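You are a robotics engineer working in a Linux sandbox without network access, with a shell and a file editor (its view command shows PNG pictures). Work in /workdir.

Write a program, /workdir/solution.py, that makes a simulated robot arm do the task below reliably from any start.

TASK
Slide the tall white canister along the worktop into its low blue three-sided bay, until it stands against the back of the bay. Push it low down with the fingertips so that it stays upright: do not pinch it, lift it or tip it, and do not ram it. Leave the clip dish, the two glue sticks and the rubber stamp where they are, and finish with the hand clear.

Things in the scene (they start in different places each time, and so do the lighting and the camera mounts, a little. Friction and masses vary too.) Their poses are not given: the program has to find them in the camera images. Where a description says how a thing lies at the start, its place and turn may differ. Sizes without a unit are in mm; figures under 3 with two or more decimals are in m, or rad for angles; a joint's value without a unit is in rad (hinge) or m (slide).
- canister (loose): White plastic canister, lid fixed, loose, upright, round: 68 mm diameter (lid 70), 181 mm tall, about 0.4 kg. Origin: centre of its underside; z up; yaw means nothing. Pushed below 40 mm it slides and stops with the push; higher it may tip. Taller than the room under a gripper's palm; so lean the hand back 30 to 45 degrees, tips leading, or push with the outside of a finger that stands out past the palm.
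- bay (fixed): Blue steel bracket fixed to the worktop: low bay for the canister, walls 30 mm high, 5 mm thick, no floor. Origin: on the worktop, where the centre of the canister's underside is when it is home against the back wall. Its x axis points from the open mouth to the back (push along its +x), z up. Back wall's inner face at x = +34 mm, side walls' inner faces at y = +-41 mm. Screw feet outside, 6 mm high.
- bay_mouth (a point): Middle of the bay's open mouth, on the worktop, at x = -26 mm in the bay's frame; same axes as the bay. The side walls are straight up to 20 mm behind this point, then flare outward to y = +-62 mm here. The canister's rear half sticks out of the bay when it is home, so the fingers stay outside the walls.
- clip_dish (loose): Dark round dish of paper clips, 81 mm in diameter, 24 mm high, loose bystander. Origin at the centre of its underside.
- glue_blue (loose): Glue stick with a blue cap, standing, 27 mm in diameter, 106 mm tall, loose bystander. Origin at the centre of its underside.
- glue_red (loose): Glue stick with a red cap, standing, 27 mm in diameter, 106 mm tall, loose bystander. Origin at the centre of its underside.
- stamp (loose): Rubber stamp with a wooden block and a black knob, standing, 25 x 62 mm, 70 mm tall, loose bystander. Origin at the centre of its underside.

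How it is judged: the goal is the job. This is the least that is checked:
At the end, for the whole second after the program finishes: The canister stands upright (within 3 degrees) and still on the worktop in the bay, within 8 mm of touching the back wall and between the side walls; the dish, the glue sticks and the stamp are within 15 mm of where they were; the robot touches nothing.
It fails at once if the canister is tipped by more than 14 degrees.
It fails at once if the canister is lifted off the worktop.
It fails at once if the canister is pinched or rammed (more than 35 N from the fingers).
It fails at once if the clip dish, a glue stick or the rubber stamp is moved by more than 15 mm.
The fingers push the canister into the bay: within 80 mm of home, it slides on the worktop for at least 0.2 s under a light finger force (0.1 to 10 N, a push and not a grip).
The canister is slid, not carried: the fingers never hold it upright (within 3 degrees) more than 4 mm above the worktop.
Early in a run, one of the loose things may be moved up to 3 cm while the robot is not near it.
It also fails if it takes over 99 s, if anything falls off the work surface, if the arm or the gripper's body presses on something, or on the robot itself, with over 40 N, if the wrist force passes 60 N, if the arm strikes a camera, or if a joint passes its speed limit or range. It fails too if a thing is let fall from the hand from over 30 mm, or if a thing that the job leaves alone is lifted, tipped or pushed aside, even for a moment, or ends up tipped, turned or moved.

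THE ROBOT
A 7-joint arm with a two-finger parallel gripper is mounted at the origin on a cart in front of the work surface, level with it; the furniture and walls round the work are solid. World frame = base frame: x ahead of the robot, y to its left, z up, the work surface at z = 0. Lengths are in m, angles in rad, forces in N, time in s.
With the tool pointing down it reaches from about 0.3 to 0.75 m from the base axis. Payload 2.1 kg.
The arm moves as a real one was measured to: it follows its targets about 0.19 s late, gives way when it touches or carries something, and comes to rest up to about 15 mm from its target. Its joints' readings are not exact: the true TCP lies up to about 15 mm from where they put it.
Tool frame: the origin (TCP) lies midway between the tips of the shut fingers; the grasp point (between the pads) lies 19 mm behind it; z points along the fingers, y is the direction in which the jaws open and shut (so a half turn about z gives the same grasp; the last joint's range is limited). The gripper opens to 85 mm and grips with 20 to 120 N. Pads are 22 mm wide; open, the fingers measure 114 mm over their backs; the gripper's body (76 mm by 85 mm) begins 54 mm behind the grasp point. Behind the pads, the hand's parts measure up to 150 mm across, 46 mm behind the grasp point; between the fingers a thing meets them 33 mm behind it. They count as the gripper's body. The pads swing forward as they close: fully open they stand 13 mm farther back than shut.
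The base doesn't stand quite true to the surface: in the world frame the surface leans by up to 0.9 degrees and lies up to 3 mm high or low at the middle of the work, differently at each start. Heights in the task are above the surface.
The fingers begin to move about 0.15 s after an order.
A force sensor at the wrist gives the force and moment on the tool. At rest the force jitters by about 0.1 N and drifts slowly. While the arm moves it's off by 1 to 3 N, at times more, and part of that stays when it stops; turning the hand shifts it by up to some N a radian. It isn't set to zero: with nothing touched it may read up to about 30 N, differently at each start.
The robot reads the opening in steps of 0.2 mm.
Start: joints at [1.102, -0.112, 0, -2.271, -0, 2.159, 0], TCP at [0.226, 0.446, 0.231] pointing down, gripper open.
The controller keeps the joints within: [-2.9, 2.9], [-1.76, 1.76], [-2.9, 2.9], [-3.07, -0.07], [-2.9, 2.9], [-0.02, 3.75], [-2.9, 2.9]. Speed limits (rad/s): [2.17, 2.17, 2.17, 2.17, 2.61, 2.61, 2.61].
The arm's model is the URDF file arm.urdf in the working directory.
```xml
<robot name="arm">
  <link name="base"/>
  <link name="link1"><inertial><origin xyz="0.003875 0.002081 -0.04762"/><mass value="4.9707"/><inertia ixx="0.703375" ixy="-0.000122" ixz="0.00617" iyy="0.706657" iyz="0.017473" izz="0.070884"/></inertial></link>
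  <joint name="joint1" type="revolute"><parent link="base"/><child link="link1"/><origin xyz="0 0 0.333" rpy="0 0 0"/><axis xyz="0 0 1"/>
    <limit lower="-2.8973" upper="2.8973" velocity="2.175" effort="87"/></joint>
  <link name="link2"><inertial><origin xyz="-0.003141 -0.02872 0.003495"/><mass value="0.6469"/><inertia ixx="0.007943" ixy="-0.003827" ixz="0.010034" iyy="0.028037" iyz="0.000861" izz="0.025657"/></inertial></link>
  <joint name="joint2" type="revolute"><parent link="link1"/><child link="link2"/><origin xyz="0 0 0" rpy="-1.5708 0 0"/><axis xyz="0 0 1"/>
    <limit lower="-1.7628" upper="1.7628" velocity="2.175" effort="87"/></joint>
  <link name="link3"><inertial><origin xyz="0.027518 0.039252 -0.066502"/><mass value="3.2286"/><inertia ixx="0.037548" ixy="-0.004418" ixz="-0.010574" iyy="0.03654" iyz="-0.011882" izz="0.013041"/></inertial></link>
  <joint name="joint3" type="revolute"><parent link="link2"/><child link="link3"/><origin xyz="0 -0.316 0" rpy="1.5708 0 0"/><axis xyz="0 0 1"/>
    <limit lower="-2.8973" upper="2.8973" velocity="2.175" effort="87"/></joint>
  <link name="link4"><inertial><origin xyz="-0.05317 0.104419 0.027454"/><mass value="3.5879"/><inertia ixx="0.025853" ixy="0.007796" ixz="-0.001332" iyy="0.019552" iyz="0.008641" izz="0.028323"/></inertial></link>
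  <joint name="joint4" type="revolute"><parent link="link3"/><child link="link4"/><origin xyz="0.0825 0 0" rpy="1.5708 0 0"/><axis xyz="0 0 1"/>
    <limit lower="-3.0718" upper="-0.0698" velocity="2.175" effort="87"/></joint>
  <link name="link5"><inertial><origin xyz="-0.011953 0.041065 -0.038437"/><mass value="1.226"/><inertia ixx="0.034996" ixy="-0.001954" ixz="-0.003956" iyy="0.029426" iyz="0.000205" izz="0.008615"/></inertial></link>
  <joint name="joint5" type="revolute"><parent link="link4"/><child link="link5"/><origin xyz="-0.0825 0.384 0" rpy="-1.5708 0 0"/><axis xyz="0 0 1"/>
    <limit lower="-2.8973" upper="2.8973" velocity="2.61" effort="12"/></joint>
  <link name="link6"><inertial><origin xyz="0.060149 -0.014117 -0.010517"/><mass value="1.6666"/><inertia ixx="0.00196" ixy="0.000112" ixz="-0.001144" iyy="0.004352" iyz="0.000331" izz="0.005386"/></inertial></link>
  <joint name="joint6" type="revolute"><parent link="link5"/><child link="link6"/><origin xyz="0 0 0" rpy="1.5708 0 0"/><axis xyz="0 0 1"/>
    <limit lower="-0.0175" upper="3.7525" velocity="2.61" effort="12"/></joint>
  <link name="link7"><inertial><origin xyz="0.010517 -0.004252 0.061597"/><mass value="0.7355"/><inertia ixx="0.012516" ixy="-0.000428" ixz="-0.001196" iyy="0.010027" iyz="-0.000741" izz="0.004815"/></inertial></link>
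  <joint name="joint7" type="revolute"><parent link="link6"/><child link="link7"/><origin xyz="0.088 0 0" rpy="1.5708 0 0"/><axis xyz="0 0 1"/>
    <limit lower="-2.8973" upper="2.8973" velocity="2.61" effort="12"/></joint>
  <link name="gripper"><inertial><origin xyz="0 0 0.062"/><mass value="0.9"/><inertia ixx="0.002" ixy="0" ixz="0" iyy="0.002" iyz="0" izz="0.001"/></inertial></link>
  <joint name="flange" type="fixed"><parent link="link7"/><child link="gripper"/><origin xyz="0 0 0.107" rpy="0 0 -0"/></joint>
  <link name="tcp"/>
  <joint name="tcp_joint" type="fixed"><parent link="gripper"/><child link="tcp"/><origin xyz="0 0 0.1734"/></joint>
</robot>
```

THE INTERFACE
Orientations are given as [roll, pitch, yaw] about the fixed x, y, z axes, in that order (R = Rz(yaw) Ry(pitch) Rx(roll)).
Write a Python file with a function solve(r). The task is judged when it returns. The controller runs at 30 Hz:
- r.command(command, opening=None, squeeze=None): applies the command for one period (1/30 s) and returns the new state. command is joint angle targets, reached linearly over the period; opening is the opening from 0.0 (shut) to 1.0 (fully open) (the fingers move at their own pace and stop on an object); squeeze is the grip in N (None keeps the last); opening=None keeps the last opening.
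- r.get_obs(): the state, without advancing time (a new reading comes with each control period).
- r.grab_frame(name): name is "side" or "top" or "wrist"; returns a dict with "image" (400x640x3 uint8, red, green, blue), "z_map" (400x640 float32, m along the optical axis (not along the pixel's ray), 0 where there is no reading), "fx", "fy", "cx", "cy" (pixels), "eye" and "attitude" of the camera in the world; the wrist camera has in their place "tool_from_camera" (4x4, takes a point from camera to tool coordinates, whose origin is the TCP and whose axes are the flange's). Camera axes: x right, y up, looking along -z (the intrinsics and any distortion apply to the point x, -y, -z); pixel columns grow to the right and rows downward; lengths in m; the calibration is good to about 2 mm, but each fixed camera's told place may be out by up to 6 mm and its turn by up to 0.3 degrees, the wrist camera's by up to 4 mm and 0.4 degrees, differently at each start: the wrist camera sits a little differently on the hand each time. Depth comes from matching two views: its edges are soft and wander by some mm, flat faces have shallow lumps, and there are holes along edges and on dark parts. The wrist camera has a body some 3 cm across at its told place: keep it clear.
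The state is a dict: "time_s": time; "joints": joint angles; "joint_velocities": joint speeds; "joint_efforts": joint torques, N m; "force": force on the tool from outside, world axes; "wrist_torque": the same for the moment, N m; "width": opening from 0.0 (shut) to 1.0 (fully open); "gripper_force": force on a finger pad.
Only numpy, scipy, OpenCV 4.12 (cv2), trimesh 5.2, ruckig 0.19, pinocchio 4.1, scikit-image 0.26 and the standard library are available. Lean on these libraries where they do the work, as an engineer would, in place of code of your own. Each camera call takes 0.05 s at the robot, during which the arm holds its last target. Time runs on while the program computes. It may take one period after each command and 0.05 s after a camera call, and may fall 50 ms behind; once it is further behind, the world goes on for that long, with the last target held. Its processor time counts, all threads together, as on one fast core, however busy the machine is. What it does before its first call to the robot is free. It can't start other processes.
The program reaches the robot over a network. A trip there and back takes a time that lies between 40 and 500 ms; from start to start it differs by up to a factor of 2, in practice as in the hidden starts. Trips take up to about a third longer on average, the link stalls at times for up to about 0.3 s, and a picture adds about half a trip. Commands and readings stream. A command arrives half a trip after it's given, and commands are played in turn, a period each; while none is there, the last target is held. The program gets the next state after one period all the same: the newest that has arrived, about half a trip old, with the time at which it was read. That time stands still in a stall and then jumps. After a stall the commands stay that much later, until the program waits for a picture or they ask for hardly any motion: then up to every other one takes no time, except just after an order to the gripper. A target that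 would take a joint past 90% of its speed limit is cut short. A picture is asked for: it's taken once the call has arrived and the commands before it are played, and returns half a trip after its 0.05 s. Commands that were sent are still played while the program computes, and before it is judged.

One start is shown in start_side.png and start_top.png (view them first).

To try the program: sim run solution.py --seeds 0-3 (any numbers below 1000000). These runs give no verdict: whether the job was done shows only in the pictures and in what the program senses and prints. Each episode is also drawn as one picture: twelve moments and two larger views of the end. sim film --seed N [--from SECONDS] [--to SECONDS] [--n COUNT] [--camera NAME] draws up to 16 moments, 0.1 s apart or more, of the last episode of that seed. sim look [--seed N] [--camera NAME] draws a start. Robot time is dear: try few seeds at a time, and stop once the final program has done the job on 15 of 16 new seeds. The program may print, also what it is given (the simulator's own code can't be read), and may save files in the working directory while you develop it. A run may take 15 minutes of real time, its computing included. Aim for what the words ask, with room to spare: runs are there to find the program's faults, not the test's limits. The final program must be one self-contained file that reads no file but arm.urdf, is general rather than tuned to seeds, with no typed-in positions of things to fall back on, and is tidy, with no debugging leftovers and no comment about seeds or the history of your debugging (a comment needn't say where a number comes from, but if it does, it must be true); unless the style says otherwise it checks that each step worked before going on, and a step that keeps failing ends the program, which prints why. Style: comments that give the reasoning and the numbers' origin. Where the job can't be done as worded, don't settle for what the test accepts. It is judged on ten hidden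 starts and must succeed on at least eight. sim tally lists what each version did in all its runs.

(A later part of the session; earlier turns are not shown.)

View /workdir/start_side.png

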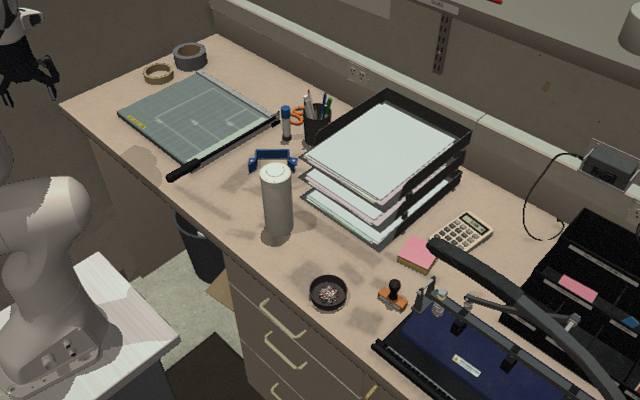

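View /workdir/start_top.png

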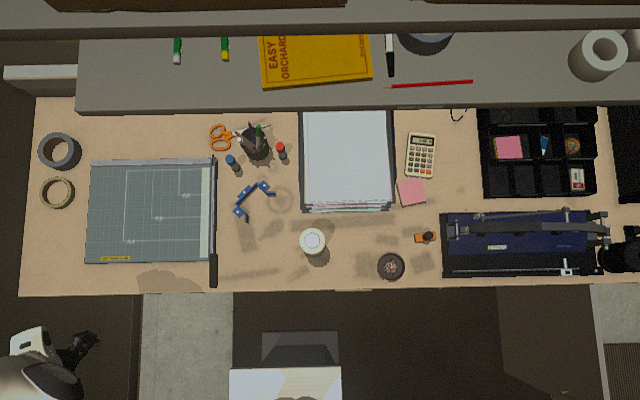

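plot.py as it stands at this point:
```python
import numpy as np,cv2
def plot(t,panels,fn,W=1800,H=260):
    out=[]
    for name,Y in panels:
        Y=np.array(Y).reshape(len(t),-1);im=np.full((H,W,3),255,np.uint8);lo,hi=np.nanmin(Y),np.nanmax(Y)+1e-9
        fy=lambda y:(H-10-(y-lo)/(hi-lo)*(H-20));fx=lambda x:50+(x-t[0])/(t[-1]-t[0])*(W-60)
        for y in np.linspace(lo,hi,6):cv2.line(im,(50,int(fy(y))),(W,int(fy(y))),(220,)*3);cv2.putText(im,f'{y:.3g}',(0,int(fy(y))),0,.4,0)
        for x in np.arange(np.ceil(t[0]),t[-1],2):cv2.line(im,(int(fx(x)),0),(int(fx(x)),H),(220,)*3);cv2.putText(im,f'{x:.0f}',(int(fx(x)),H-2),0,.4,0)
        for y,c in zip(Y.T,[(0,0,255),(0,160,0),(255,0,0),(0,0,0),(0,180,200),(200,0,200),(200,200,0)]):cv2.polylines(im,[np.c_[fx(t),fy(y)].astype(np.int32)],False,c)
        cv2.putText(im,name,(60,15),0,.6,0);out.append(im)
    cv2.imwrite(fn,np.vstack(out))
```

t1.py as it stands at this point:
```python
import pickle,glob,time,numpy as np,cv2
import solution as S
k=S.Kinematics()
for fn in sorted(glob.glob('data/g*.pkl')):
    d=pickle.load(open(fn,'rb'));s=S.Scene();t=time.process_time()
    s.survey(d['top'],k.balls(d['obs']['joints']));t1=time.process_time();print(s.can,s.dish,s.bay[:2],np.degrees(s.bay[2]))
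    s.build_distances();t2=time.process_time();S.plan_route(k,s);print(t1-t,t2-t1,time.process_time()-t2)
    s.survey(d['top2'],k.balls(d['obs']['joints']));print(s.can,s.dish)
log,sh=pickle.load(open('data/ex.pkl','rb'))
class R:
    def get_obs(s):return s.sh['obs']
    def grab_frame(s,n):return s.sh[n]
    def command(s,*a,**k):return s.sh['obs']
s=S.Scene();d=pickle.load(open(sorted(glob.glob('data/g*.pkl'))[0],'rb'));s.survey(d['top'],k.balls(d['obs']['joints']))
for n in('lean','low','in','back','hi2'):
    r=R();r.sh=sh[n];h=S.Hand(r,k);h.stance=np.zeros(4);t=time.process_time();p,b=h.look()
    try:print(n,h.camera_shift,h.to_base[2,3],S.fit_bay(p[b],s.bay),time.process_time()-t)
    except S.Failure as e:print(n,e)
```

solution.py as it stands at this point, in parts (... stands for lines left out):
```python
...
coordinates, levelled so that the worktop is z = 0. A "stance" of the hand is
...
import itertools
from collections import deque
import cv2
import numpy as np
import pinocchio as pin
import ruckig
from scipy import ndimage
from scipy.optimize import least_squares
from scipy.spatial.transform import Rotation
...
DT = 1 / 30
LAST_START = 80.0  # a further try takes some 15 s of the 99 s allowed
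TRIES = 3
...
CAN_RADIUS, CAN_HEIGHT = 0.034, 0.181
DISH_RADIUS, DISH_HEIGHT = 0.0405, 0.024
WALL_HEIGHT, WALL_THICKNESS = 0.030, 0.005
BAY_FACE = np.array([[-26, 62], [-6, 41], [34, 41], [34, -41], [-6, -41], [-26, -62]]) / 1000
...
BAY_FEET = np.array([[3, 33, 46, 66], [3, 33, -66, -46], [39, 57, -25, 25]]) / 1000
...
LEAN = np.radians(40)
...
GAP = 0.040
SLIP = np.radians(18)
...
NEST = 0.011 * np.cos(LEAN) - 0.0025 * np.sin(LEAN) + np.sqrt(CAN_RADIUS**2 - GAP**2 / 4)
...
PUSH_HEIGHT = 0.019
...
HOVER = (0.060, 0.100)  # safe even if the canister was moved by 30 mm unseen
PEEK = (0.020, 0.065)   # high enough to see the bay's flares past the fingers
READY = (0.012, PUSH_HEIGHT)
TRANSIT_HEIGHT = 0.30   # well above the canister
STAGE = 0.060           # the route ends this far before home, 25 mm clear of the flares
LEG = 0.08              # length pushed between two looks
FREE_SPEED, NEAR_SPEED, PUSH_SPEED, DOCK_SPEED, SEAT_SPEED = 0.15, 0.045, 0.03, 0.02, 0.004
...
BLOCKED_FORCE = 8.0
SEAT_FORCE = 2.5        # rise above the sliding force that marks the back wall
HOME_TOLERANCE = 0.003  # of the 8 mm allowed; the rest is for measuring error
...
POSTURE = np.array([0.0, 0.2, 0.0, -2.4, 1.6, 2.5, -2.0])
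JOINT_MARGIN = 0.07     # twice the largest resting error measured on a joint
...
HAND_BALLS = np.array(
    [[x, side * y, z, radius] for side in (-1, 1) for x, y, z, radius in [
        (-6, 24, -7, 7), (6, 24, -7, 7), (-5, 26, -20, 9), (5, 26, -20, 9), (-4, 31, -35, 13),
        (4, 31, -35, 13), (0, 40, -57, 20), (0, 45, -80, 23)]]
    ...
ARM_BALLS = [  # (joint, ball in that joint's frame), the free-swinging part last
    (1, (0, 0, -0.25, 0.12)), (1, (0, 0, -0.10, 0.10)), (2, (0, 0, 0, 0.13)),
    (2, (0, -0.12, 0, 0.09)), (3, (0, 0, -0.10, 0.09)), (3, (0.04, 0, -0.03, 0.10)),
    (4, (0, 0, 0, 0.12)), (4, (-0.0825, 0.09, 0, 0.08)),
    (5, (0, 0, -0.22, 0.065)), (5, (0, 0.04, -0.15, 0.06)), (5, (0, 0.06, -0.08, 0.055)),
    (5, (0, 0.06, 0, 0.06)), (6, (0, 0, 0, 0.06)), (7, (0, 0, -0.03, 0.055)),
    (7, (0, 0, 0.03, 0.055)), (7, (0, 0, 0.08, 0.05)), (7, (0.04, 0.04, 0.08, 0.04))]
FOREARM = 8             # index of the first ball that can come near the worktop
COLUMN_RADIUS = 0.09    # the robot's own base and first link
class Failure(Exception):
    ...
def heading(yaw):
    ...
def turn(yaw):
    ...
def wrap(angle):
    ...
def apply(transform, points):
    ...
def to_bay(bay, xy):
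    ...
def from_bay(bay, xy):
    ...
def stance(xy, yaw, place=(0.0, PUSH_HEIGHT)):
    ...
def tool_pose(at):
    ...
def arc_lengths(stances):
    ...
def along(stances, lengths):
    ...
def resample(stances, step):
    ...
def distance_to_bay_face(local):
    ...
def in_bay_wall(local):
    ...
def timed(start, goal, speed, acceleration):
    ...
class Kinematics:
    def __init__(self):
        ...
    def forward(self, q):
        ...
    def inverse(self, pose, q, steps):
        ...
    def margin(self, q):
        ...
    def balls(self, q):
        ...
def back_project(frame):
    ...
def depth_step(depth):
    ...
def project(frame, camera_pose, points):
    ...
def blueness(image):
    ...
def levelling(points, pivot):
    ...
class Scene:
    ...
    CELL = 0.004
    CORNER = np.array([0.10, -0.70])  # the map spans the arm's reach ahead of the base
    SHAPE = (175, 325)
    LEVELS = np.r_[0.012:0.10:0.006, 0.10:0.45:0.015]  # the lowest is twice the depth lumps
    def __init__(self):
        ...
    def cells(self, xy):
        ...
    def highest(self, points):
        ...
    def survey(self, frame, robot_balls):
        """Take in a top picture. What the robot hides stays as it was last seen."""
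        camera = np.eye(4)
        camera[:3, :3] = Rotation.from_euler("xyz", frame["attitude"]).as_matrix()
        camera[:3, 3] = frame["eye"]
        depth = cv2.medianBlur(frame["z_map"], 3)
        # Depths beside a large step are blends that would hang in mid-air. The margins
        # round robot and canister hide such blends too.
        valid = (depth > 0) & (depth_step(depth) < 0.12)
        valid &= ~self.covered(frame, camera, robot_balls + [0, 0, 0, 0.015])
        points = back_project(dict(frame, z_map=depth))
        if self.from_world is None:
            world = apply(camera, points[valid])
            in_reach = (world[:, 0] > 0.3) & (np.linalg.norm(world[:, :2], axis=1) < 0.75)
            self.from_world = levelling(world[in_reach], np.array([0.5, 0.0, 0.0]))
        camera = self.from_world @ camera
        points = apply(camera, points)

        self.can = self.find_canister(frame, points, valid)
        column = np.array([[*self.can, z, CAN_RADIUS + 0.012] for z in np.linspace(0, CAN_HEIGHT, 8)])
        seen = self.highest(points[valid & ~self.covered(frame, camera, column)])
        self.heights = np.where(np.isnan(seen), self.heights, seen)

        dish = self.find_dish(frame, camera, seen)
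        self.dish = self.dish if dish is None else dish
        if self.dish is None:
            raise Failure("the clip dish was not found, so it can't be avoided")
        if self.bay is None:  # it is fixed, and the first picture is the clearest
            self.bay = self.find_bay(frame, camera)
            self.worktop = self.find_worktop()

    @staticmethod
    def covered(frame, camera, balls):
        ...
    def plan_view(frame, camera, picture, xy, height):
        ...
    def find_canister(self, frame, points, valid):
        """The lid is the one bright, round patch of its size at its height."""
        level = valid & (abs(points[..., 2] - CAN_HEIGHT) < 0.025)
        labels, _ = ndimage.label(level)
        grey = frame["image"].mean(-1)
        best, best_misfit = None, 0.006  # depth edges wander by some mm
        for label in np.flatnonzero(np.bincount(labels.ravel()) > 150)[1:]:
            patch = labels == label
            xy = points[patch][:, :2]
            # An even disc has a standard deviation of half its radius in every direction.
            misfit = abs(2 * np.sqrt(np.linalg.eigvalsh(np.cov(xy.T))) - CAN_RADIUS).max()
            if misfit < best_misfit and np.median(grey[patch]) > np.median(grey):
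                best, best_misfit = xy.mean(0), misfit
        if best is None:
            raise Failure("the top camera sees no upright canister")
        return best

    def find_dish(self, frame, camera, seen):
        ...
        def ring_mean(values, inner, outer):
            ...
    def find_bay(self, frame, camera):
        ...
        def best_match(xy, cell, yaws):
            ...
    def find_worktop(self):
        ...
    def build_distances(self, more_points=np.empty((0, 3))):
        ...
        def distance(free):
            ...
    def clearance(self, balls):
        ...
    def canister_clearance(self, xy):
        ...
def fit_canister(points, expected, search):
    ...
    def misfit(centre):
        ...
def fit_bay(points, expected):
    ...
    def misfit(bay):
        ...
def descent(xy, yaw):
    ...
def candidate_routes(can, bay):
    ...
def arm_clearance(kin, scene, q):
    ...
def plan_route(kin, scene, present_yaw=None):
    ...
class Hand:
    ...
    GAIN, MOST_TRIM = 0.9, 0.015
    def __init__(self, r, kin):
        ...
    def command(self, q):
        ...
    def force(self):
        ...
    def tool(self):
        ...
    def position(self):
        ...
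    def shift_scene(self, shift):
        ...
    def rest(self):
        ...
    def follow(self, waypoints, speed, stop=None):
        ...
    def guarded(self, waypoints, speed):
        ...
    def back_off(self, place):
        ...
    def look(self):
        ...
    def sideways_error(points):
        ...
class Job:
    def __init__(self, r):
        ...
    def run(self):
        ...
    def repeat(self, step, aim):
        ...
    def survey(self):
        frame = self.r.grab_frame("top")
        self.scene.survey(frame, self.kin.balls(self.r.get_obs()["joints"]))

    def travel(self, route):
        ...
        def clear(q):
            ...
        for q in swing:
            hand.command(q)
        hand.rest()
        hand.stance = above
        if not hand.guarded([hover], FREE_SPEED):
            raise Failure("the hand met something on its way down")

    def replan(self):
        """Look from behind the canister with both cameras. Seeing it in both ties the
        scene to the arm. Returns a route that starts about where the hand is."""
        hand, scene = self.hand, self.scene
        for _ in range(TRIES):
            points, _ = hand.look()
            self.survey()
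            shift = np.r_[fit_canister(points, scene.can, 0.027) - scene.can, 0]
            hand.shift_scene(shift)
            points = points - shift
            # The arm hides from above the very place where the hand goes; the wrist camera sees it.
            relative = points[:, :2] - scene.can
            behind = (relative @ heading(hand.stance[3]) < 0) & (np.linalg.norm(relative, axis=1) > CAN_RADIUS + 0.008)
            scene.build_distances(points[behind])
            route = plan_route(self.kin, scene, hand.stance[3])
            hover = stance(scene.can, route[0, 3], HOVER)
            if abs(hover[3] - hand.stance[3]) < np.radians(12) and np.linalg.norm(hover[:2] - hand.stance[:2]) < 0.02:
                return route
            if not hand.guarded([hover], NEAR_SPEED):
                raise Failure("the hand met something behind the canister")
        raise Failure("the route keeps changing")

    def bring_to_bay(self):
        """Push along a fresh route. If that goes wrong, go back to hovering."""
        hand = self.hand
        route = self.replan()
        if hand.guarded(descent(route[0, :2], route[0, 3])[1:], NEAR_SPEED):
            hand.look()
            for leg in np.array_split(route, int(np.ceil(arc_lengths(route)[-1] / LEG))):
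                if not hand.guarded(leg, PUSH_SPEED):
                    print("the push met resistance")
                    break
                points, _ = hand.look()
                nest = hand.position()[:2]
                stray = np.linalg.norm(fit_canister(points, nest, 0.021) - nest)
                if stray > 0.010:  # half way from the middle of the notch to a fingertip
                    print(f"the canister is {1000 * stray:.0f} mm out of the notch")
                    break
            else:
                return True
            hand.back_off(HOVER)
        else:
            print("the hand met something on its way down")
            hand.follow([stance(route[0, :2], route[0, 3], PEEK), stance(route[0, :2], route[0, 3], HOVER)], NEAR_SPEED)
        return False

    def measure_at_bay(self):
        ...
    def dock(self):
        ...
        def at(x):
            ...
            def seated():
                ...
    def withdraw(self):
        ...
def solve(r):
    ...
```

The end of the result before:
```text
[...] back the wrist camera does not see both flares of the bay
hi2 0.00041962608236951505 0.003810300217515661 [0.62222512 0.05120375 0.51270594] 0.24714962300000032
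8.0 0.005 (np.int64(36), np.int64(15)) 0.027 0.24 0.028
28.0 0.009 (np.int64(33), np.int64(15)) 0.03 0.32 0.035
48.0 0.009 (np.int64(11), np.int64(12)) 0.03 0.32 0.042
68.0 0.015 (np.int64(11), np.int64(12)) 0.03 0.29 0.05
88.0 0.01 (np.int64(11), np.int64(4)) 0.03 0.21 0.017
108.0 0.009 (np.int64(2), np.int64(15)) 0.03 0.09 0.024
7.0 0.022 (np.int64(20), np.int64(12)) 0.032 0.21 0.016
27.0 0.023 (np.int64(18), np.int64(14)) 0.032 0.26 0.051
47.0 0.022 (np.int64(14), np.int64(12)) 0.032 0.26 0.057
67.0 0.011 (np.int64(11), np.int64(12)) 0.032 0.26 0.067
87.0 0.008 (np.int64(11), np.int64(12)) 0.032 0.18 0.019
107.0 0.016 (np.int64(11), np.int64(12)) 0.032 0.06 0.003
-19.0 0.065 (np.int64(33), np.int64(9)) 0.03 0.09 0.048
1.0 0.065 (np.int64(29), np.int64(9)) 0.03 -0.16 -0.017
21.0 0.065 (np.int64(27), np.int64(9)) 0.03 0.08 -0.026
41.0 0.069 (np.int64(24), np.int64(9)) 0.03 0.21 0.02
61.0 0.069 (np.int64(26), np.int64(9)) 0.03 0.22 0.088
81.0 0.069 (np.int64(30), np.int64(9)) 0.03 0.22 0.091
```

```bash
cd /workdir; cat > wrap.txt <<'E'

_solve=solve
def solve(r):
    import pickle,time,builtins
    log=[];frames=[];notes=[]
    class W:
        def get_obs(s):return r.get_obs()
        def command(s,q,**k):
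            o=r.command(q,**k);h=J[0].hand;log.append((q,o,None if h.stance is None else h.stance.copy(),h.position(),h.trim.copy()));return o
        def grab_frame(s,n):
            f=r.grab_frame(n);frames.append((n,f,r.get_obs(),J[0].hand.to_base.copy()));return f
    J=[];init=Job.__init__
    def ini(s,x):init(s,x);J.append(s)
    Job.__init__=ini
    def p(*a):builtins.print(f"[{r.get_obs()['time_s']:.1f}]",*a)
    globals()['print']=p
    sv=Scene.survey
    def sv2(s,*a):sv(s,*a);p('  can',s.can.round(4),'dish',s.dish.round(3),'bay',s.bay.round(3))
    Scene.survey=sv2
    fc=fit_canister
    def fc2(pts,e,s):c=fc(pts,e,s);h=J[0].hand;p('  fit-exp (hand frame)',((c-e)@turn(h.stance[3])*1e3).round(1),'z',round(h.position()[2]*1e3,1),'base',(h.to_base[:3,3]*1e3).round(1),'cam',round(h.camera_shift*1e3,1));return c
    globals()['fit_canister']=fc2
    try:_solve(W())
    finally:
        s=J[0].scene;p('bay',s.bay);fn=f'data/r{int(time.time()*1000)}.pkl';p(fn);pickle.dump((log,frames),open(fn,'wb'))
E
cat > pl.py <<'E'
import sys,glob,pickle,numpy as np,cv2
from plot import plot
fn=sys.argv[1] if len(sys.argv)>1 else sorted(glob.glob('data/r*.pkl'))[-1]
log,fr=pickle.load(open(fn,'rb'));log=[l for l in log if l[2] is not None and l[2][2]<.11]
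t=np.array([l[1]['time_s'] for l in log]);st=np.array([l[2] for l in log]);p=np.array([l[3] for l in log]);F=np.array([l[1]['force'] for l in log]);F-=F[:30].mean(0)
c,s=np.cos(st[:,3]),np.sin(st[:,3]);e=p-st[:,:3]
plot(t,[('z cmd/meas',np.minimum(np.c_[st[:,2],p[:,2]],.04)*1e3),('err along/side',np.clip(np.c_[e[:,0]*c+e[:,1]*s,-e[:,0]*s+e[:,1]*c]*1e3,-15,15)),('trim',[l[4]*1e3 for l in log]),('F along side z',np.c_[F[:,0]*c+F[:,1]*s,-F[:,0]*s+F[:,1]*c,F[:,2]]),('grip',[l[1]['gripper_force'] for l in log])],'m.png',H=220)
ims=[f[1]['image'][...,::-1] for f in fr][1:13]
while len(ims)%3:ims.append(ims[0]*0)
cv2.imwrite('m2.png',np.vstack([np.hstack(ims[i:i+3]) for i in range(0,len(ims),3)]))
E
cat solution.py wrap.txt > dev.py; sim run dev.py --seeds 5; python3 pl.py
```

```text
seed 5: ran (20.56 s, 1.04 s of it while the program computed)
  peaks (forces smoothed over 0.04 s; joint_speed as a share of its limit): {'wrist_N': 1.74, 'joint_speed': 0.38}
  printed:
    [0.5]   can [ 0.4801 -0.1751] dish [ 0.444 -0.296] bay [0.616 0.064 0.524]
    [0.6] route: 240 mm, first yaw 70 deg, room for the hand 19 mm, for the canister 30 mm
    [7.9]   can [ 0.4547 -0.163 ] dish [ 0.444 -0.296] bay [0.616 0.064 0.524]
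    [7.9]   fit-exp (hand frame) [-11.4  -6.5] z 102.2 base [-0.   0.   0.2] cam 0.4
    [8.1] route: 240 mm, first yaw 33 deg, room for the hand 26 mm, for the canister 33 mm
    [12.0]   can [ 0.4551 -0.1642] dish [ 0.444 -0.296] bay [0.616 0.064 0.524]
    [12.0]   fit-exp (hand frame) [0.3 1.9] z 103.3 base [  2.2 -13.    0. ] cam 0.4
    [12.2] route: 254 mm, first yaw 71 deg, room for the hand 5 mm, for the canister 32 mm
    [16.0]   can [ 0.4557 -0.1634] dish [ 0.444 -0.296] bay [0.616 0.064 0.524]
    [16.0]   fit-exp (hand frame) [-1.5 -0.1] z 95.4 base [  1.5 -11.2   0.1] cam 0.4
    [16.2] route: 240 mm, first yaw 33 deg, room for the hand 26 mm, for the canister 32 mm
    [18.3] stopped: the route keeps changing
    [19.0] bay [0.616      0.064      0.52359878]
    [19.0] data/r1799217640415.pkl
seed 5 drawn, picture: /workdir/pics/film_5_5.png
1 run
```

```bash
cd /workdir; cat > t3.py <<'E'
import sys,glob,pickle,numpy as np,cv2,solution as S
log,fr=pickle.load(open(sorted(glob.glob('data/r*.pkl'))[-1],'rb'));k=S.Kinematics()
s=S.Scene();ims=[]
for n,f,o,tb in fr:
    if n=='top':s.survey(f,k.balls(o['joints']));H=s.heights
    else:
        class R:
            def get_obs(s):return o
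            def grab_frame(s,n):return f
            def command(s,*a,**k):return o
        h=S.Hand(R(),k);h.stance=np.zeros(4);h.to_base=tb;p,b=h.look();H=s.highest(p)
    h=cv2.applyColorMap(np.clip(np.nan_to_num(H)/.1*255,0,255).astype(np.uint8),cv2.COLORMAP_TURBO);h[np.isnan(H)]=128
    ims.append(np.vstack([cv2.resize(f['image'][...,::-1],(450,281)),cv2.resize(h[::-1,::-1][25:,110:260],None,fx=3,fy=3,interpolation=0)]))
ims.append(ims[0]*0);cv2.imwrite('m.png',np.vstack([np.hstack(ims[:4]),np.hstack(ims[4:8])]))
E
python3 t3.py
```

View /workdir/m.png

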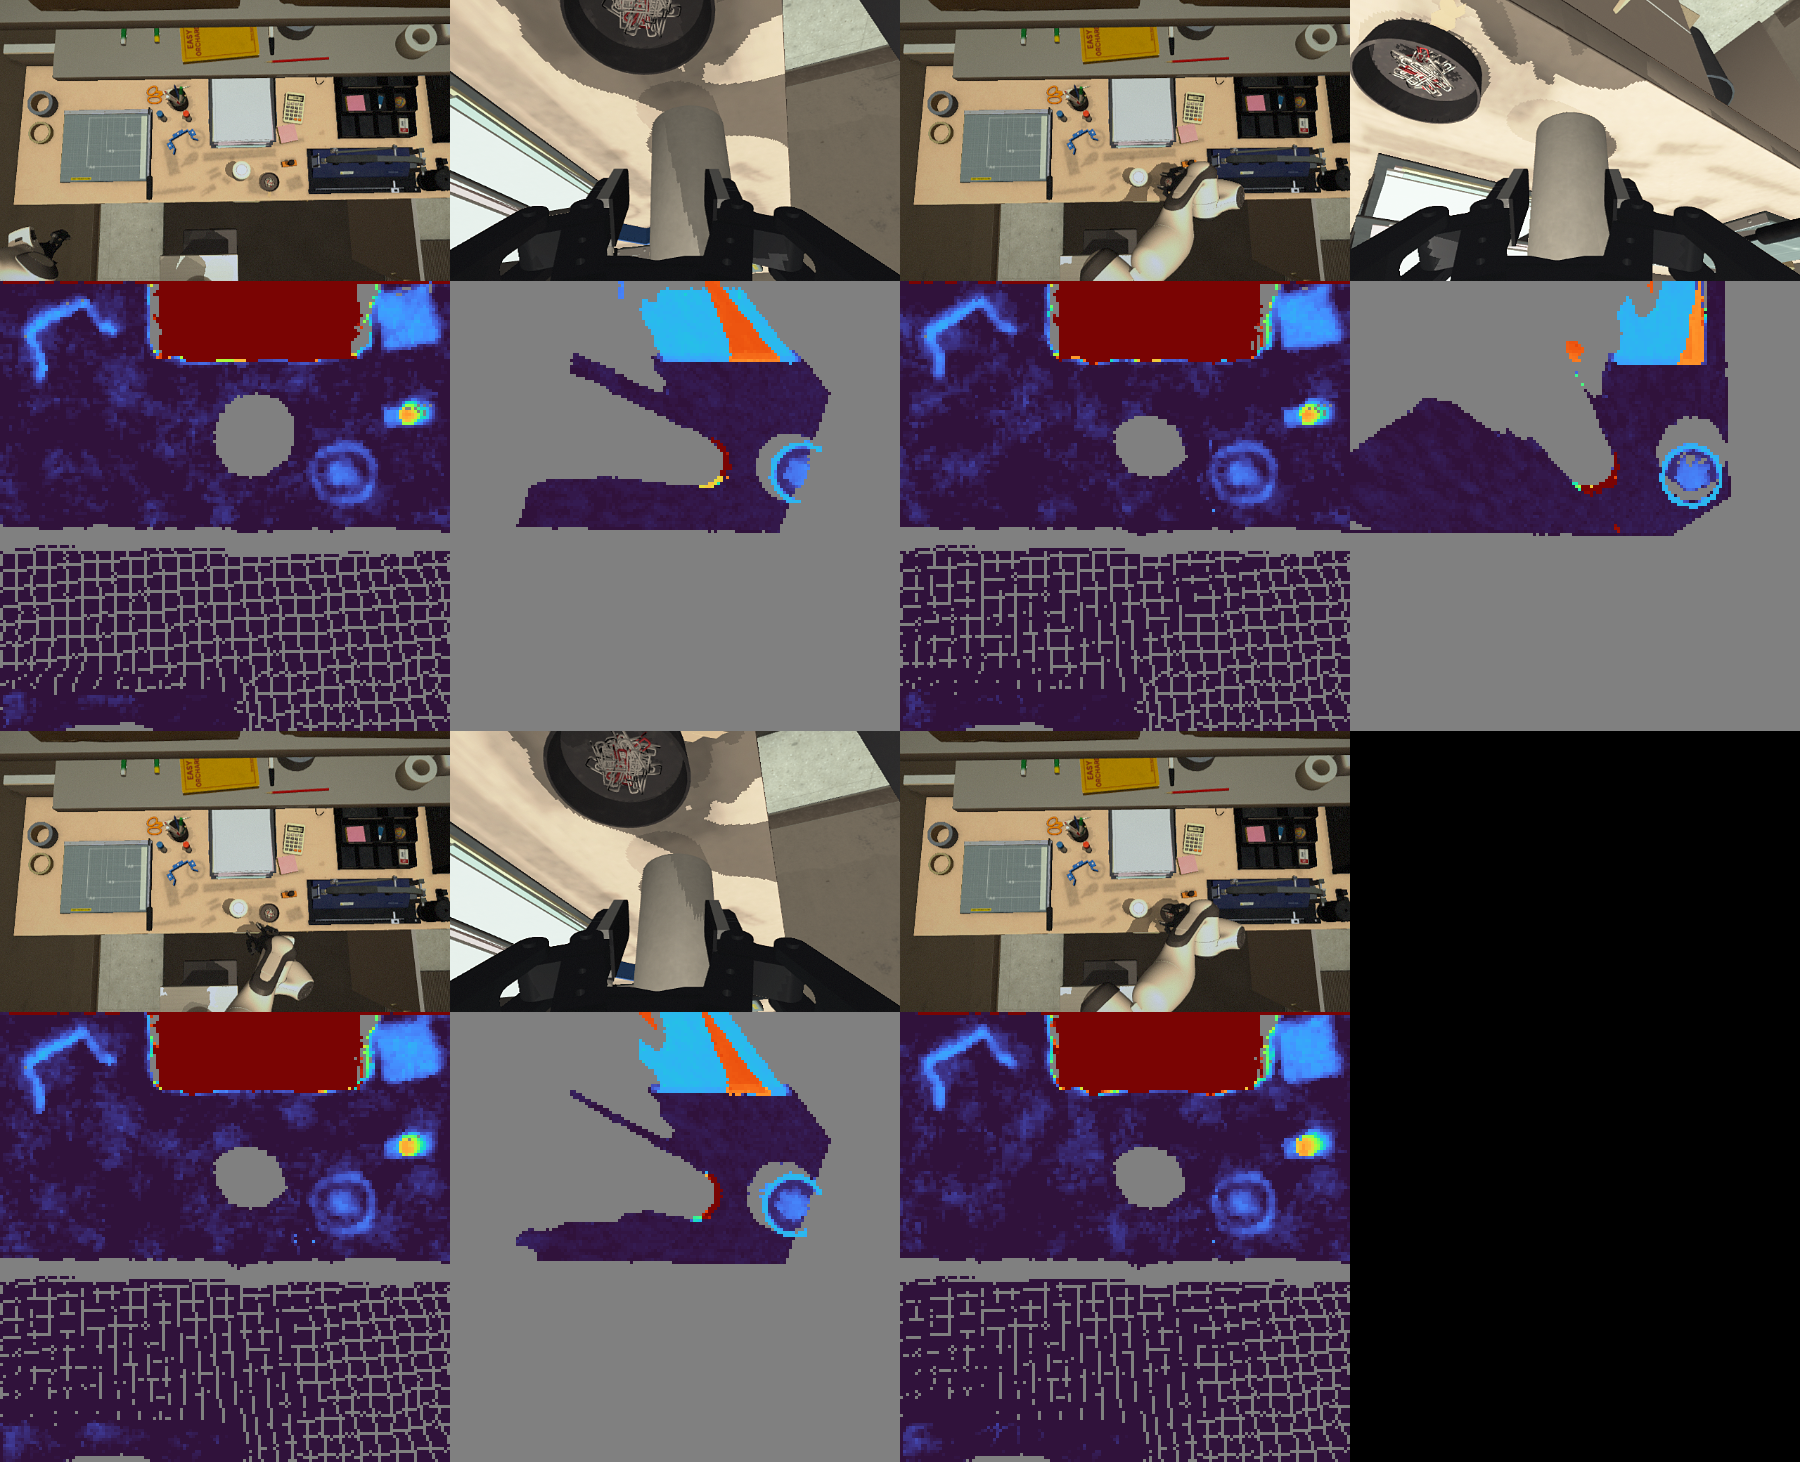

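```bash
cd /workdir; python3 - <<'E'
s=open('solution.py').read()
def rep(a,b):
    global s
    assert s.count(a)==1,a
    s=s.replace(a,b)
rep('''        """Take in a top picture. What the robot hides stays as it was last seen."""''','''        """Take in a top picture; returns whether the canister was seen in it. What the
        robot hides stays as it was last seen."""''')
rep('''        # Depths beside a large step are blends that would hang in mid-air. The margins
        # round robot and canister hide such blends too.
        valid = (depth > 0) & (depth_step(depth) < 0.12)
        valid &= ~self.covered(frame, camera, robot_balls + [0, 0, 0, 0.015])
''','''        # Depths beside a large step are blends that would hang in mid-air.
        valid = (depth > 0) & (depth_step(depth) < 0.12)
''')
rep('''        self.can = self.find_canister(frame, points, valid)
        column = np.array([[*self.can, z, CAN_RADIUS + 0.012] for z in np.linspace(0, CAN_HEIGHT, 8)])
        seen = self.highest(points[valid & ~self.covered(frame, camera, column)])
''','''        can = self.find_canister(frame, points, depth > 0)
        self.can = self.can if can is None else can
        if self.can is None:
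            raise Failure("the top camera sees no upright canister")

        # Robot and canister are left out of the map, with margins for the errors in
        # their places and for their soft edges.
        column = [[*self.can, z, CAN_RADIUS + 0.015] for z in np.linspace(0, CAN_HEIGHT, 8)]
        hidden = self.covered(frame, camera, np.vstack([robot_balls + [0, 0, 0, 0.035], column]))
        seen = self.highest(points[valid & ~hidden])
''')
rep('''            self.worktop = self.find_worktop()
''','''            self.worktop = self.find_worktop()
        return can is not None
''')
rep('''        level = valid & (abs(points[..., 2] - CAN_HEIGHT) < 0.025)
        labels, _ = ndimage.label(level)
        grey = frame["image"].mean(-1)
''','''        grey = frame["image"].mean(-1)
        labels, _ = ndimage.label(valid & (abs(points[..., 2] - CAN_HEIGHT) < 0.025) & (grey > np.median(grey)))
''')
rep('''            patch = labels == label
            xy = points[patch][:, :2]
''','''            xy = points[labels == label][:, :2]
''')
rep('''misfit < best_misfit and np.median(grey[patch]) > np.median(grey):''','misfit < best_misfit:')
rep('''        if best is None:
            raise Failure("the top camera sees no upright canister")
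''','')
rep('''        self.scene.survey(frame, self.kin''','''        return self.scene.survey(frame, self.kin''')
a=s.index('    def replan');b=s.index('    def bring_to_bay')
s=s[:a]+'''    def replan(self):
        """Look from behind the canister with both cameras, plan anew, and hover at the
        route's start. If that is far from where the hand looked, look once more."""
        hand, scene = self.hand, self.scene
        for _ in range(2):
            points, _ = hand.look()
            if self.survey():  # seeing the canister in both pictures ties the scene to the arm
                shift = np.r_[fit_canister(points, scene.can, 0.030) - scene.can, 0]
                hand.shift_scene(shift)
                points = points - shift
            else:              # hidden from above: allow for the errors and for a 30 mm move
                scene.can = fit_canister(points, scene.can, 0.051)
            # The arm hides from above the very place where the hand goes; the wrist camera
            # sees it. All that can stand there is lower than the hovering hand.
            relative = points[:, :2] - scene.can
            behind = (relative @ heading(hand.stance[3]) < 0) & (points[:, 2] < HOVER[1] - 0.025)
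            scene.build_distances(points[behind & (np.linalg.norm(relative, axis=1) > CAN_RADIUS + 0.008)])
            route = plan_route(self.kin, scene, hand.stance[3])
            swing = abs(route[0, 3] - hand.stance[3])
            if not hand.guarded([stance(scene.can, route[0, 3], HOVER)], NEAR_SPEED):
                raise Failure("the hand met something behind the canister")
            if swing < np.radians(15):
                break
        return route

'''+s[b:]
open('solution.py','w').write(s)
w=open('wrap.txt').read()
w=w.replace("def sv2(s,*a):sv(s,*a);p('  can',s.can.round(4),'dish',s.dish.round(3),'bay',s.bay.round(3))","def sv2(s,*a):k=sv(s,*a);p('  can',k,s.can.round(4),'dish',s.dish.round(3),'bay',s.bay.round(3));return k")
open('wrap.txt','w').write(w)
E
python3 t1.py | head -12; cat solution.py wrap.txt > dev.py; sim run dev.py --seeds 5; python3 pl.py
```

View /workdir/m.png

View /workdir/m2.png

```text
[ 0.48053505 -0.17481747] [ 0.444 -0.296] [0.616 0.064] 29.999999999999996
route: 240 mm, first yaw 70 deg, room for the hand 19 mm, for the canister 30 mm
0.48460766099999997 0.04879489700000006 0.091421215
[ 0.47937307 -0.17512131] [ 0.444 -0.296]
[ 0.45469324 -0.18853328] [ 0.492 -0.304] [0.602 0.058] 26.500000000000004
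route: 257 mm, first yaw 49 deg, room for the hand 25 mm, for the canister 32 mm
0.47062328500000006 0.048916336000000005 0.09572691099999986
[ 0.45428267 -0.18968705] [ 0.492 -0.304]
[ 0.45710296 -0.02021531] [ 0.432 -0.34 ] [0.603 0.086] 25.000000000000004
route: 133 mm, first yaw 51 deg, room for the hand 69 mm, for the canister 30 mm
0.457144118 0.04589235299999972 0.11165100800000038
[ 0.45778196 -0.02047738] [ 0.432 -0.34 ]
seed 5: ran (37.35 s, 0.9 s of it while the program computed)
  peaks (forces smoothed over 0.04 s; joint_speed as a share of its limit): {'wrist_N': 3.38, 'joint_speed': 0.38}
  printed:
    [0.5]   can True [ 0.4805 -0.1748] dish [ 0.444 -0.296] bay [0.616 0.064 0.524]
    [0.6] route: 240 mm, first yaw 70 deg, room for the hand 19 mm, for the canister 30 mm
    [7.9]   can True [ 0.4547 -0.1629] dish [ 0.444 -0.296] bay [0.616 0.064 0.524]
    [7.9]   fit-exp (hand frame) [-11.5  -6.5] z 102.2 base [-0.   0.   0.2] cam 0.4
    [8.1] route: 240 mm, first yaw 33 deg, room for the hand 26 mm, for the canister 33 mm
    [12.1]   can True [ 0.4554 -0.1648] dish [ 0.448 -0.296] bay [0.616 0.064 0.524]
    [12.1]   fit-exp (hand frame) [0.4 2.5] z 103.4 base [  2.2 -13.   -0. ] cam 0.4
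    [12.2] route: 241 mm, first yaw 33 deg, room for the hand 26 mm, for the canister 32 mm
    [19.9]   fit-exp (hand frame) [-2.4 -0.3] z 20.0 base [  1.2 -10.7  -0.1] cam 0.4
    [23.6]   fit-exp (hand frame) [-2.5 -0. ] z 19.3 base [  1.2 -10.7   0. ] cam 0.4
    [27.4]   fit-exp (hand frame) [-2.5 -0.3] z 18.0 base [  1.2 -10.7   0.5] cam 0.4
    [30.7]   fit-exp (hand frame) [-2.6 -0.1] z 14.7 base [  1.2 -10.7   1.1] cam 0.4
    [33.5]   fit-exp (hand frame) [-2.6 -0.4] z 57.9 base [  1.2 -10.7   1.3] cam 0.4
    [33.5] stopped: the wrist camera does not see both flares of the bay
    [35.8] bay [0.616      0.064      0.52359878]
    [35.8] data/r1799217723055.pkl
seed 5 drawn, picture: /workdir/pics/film_6_5.png
1 run
```

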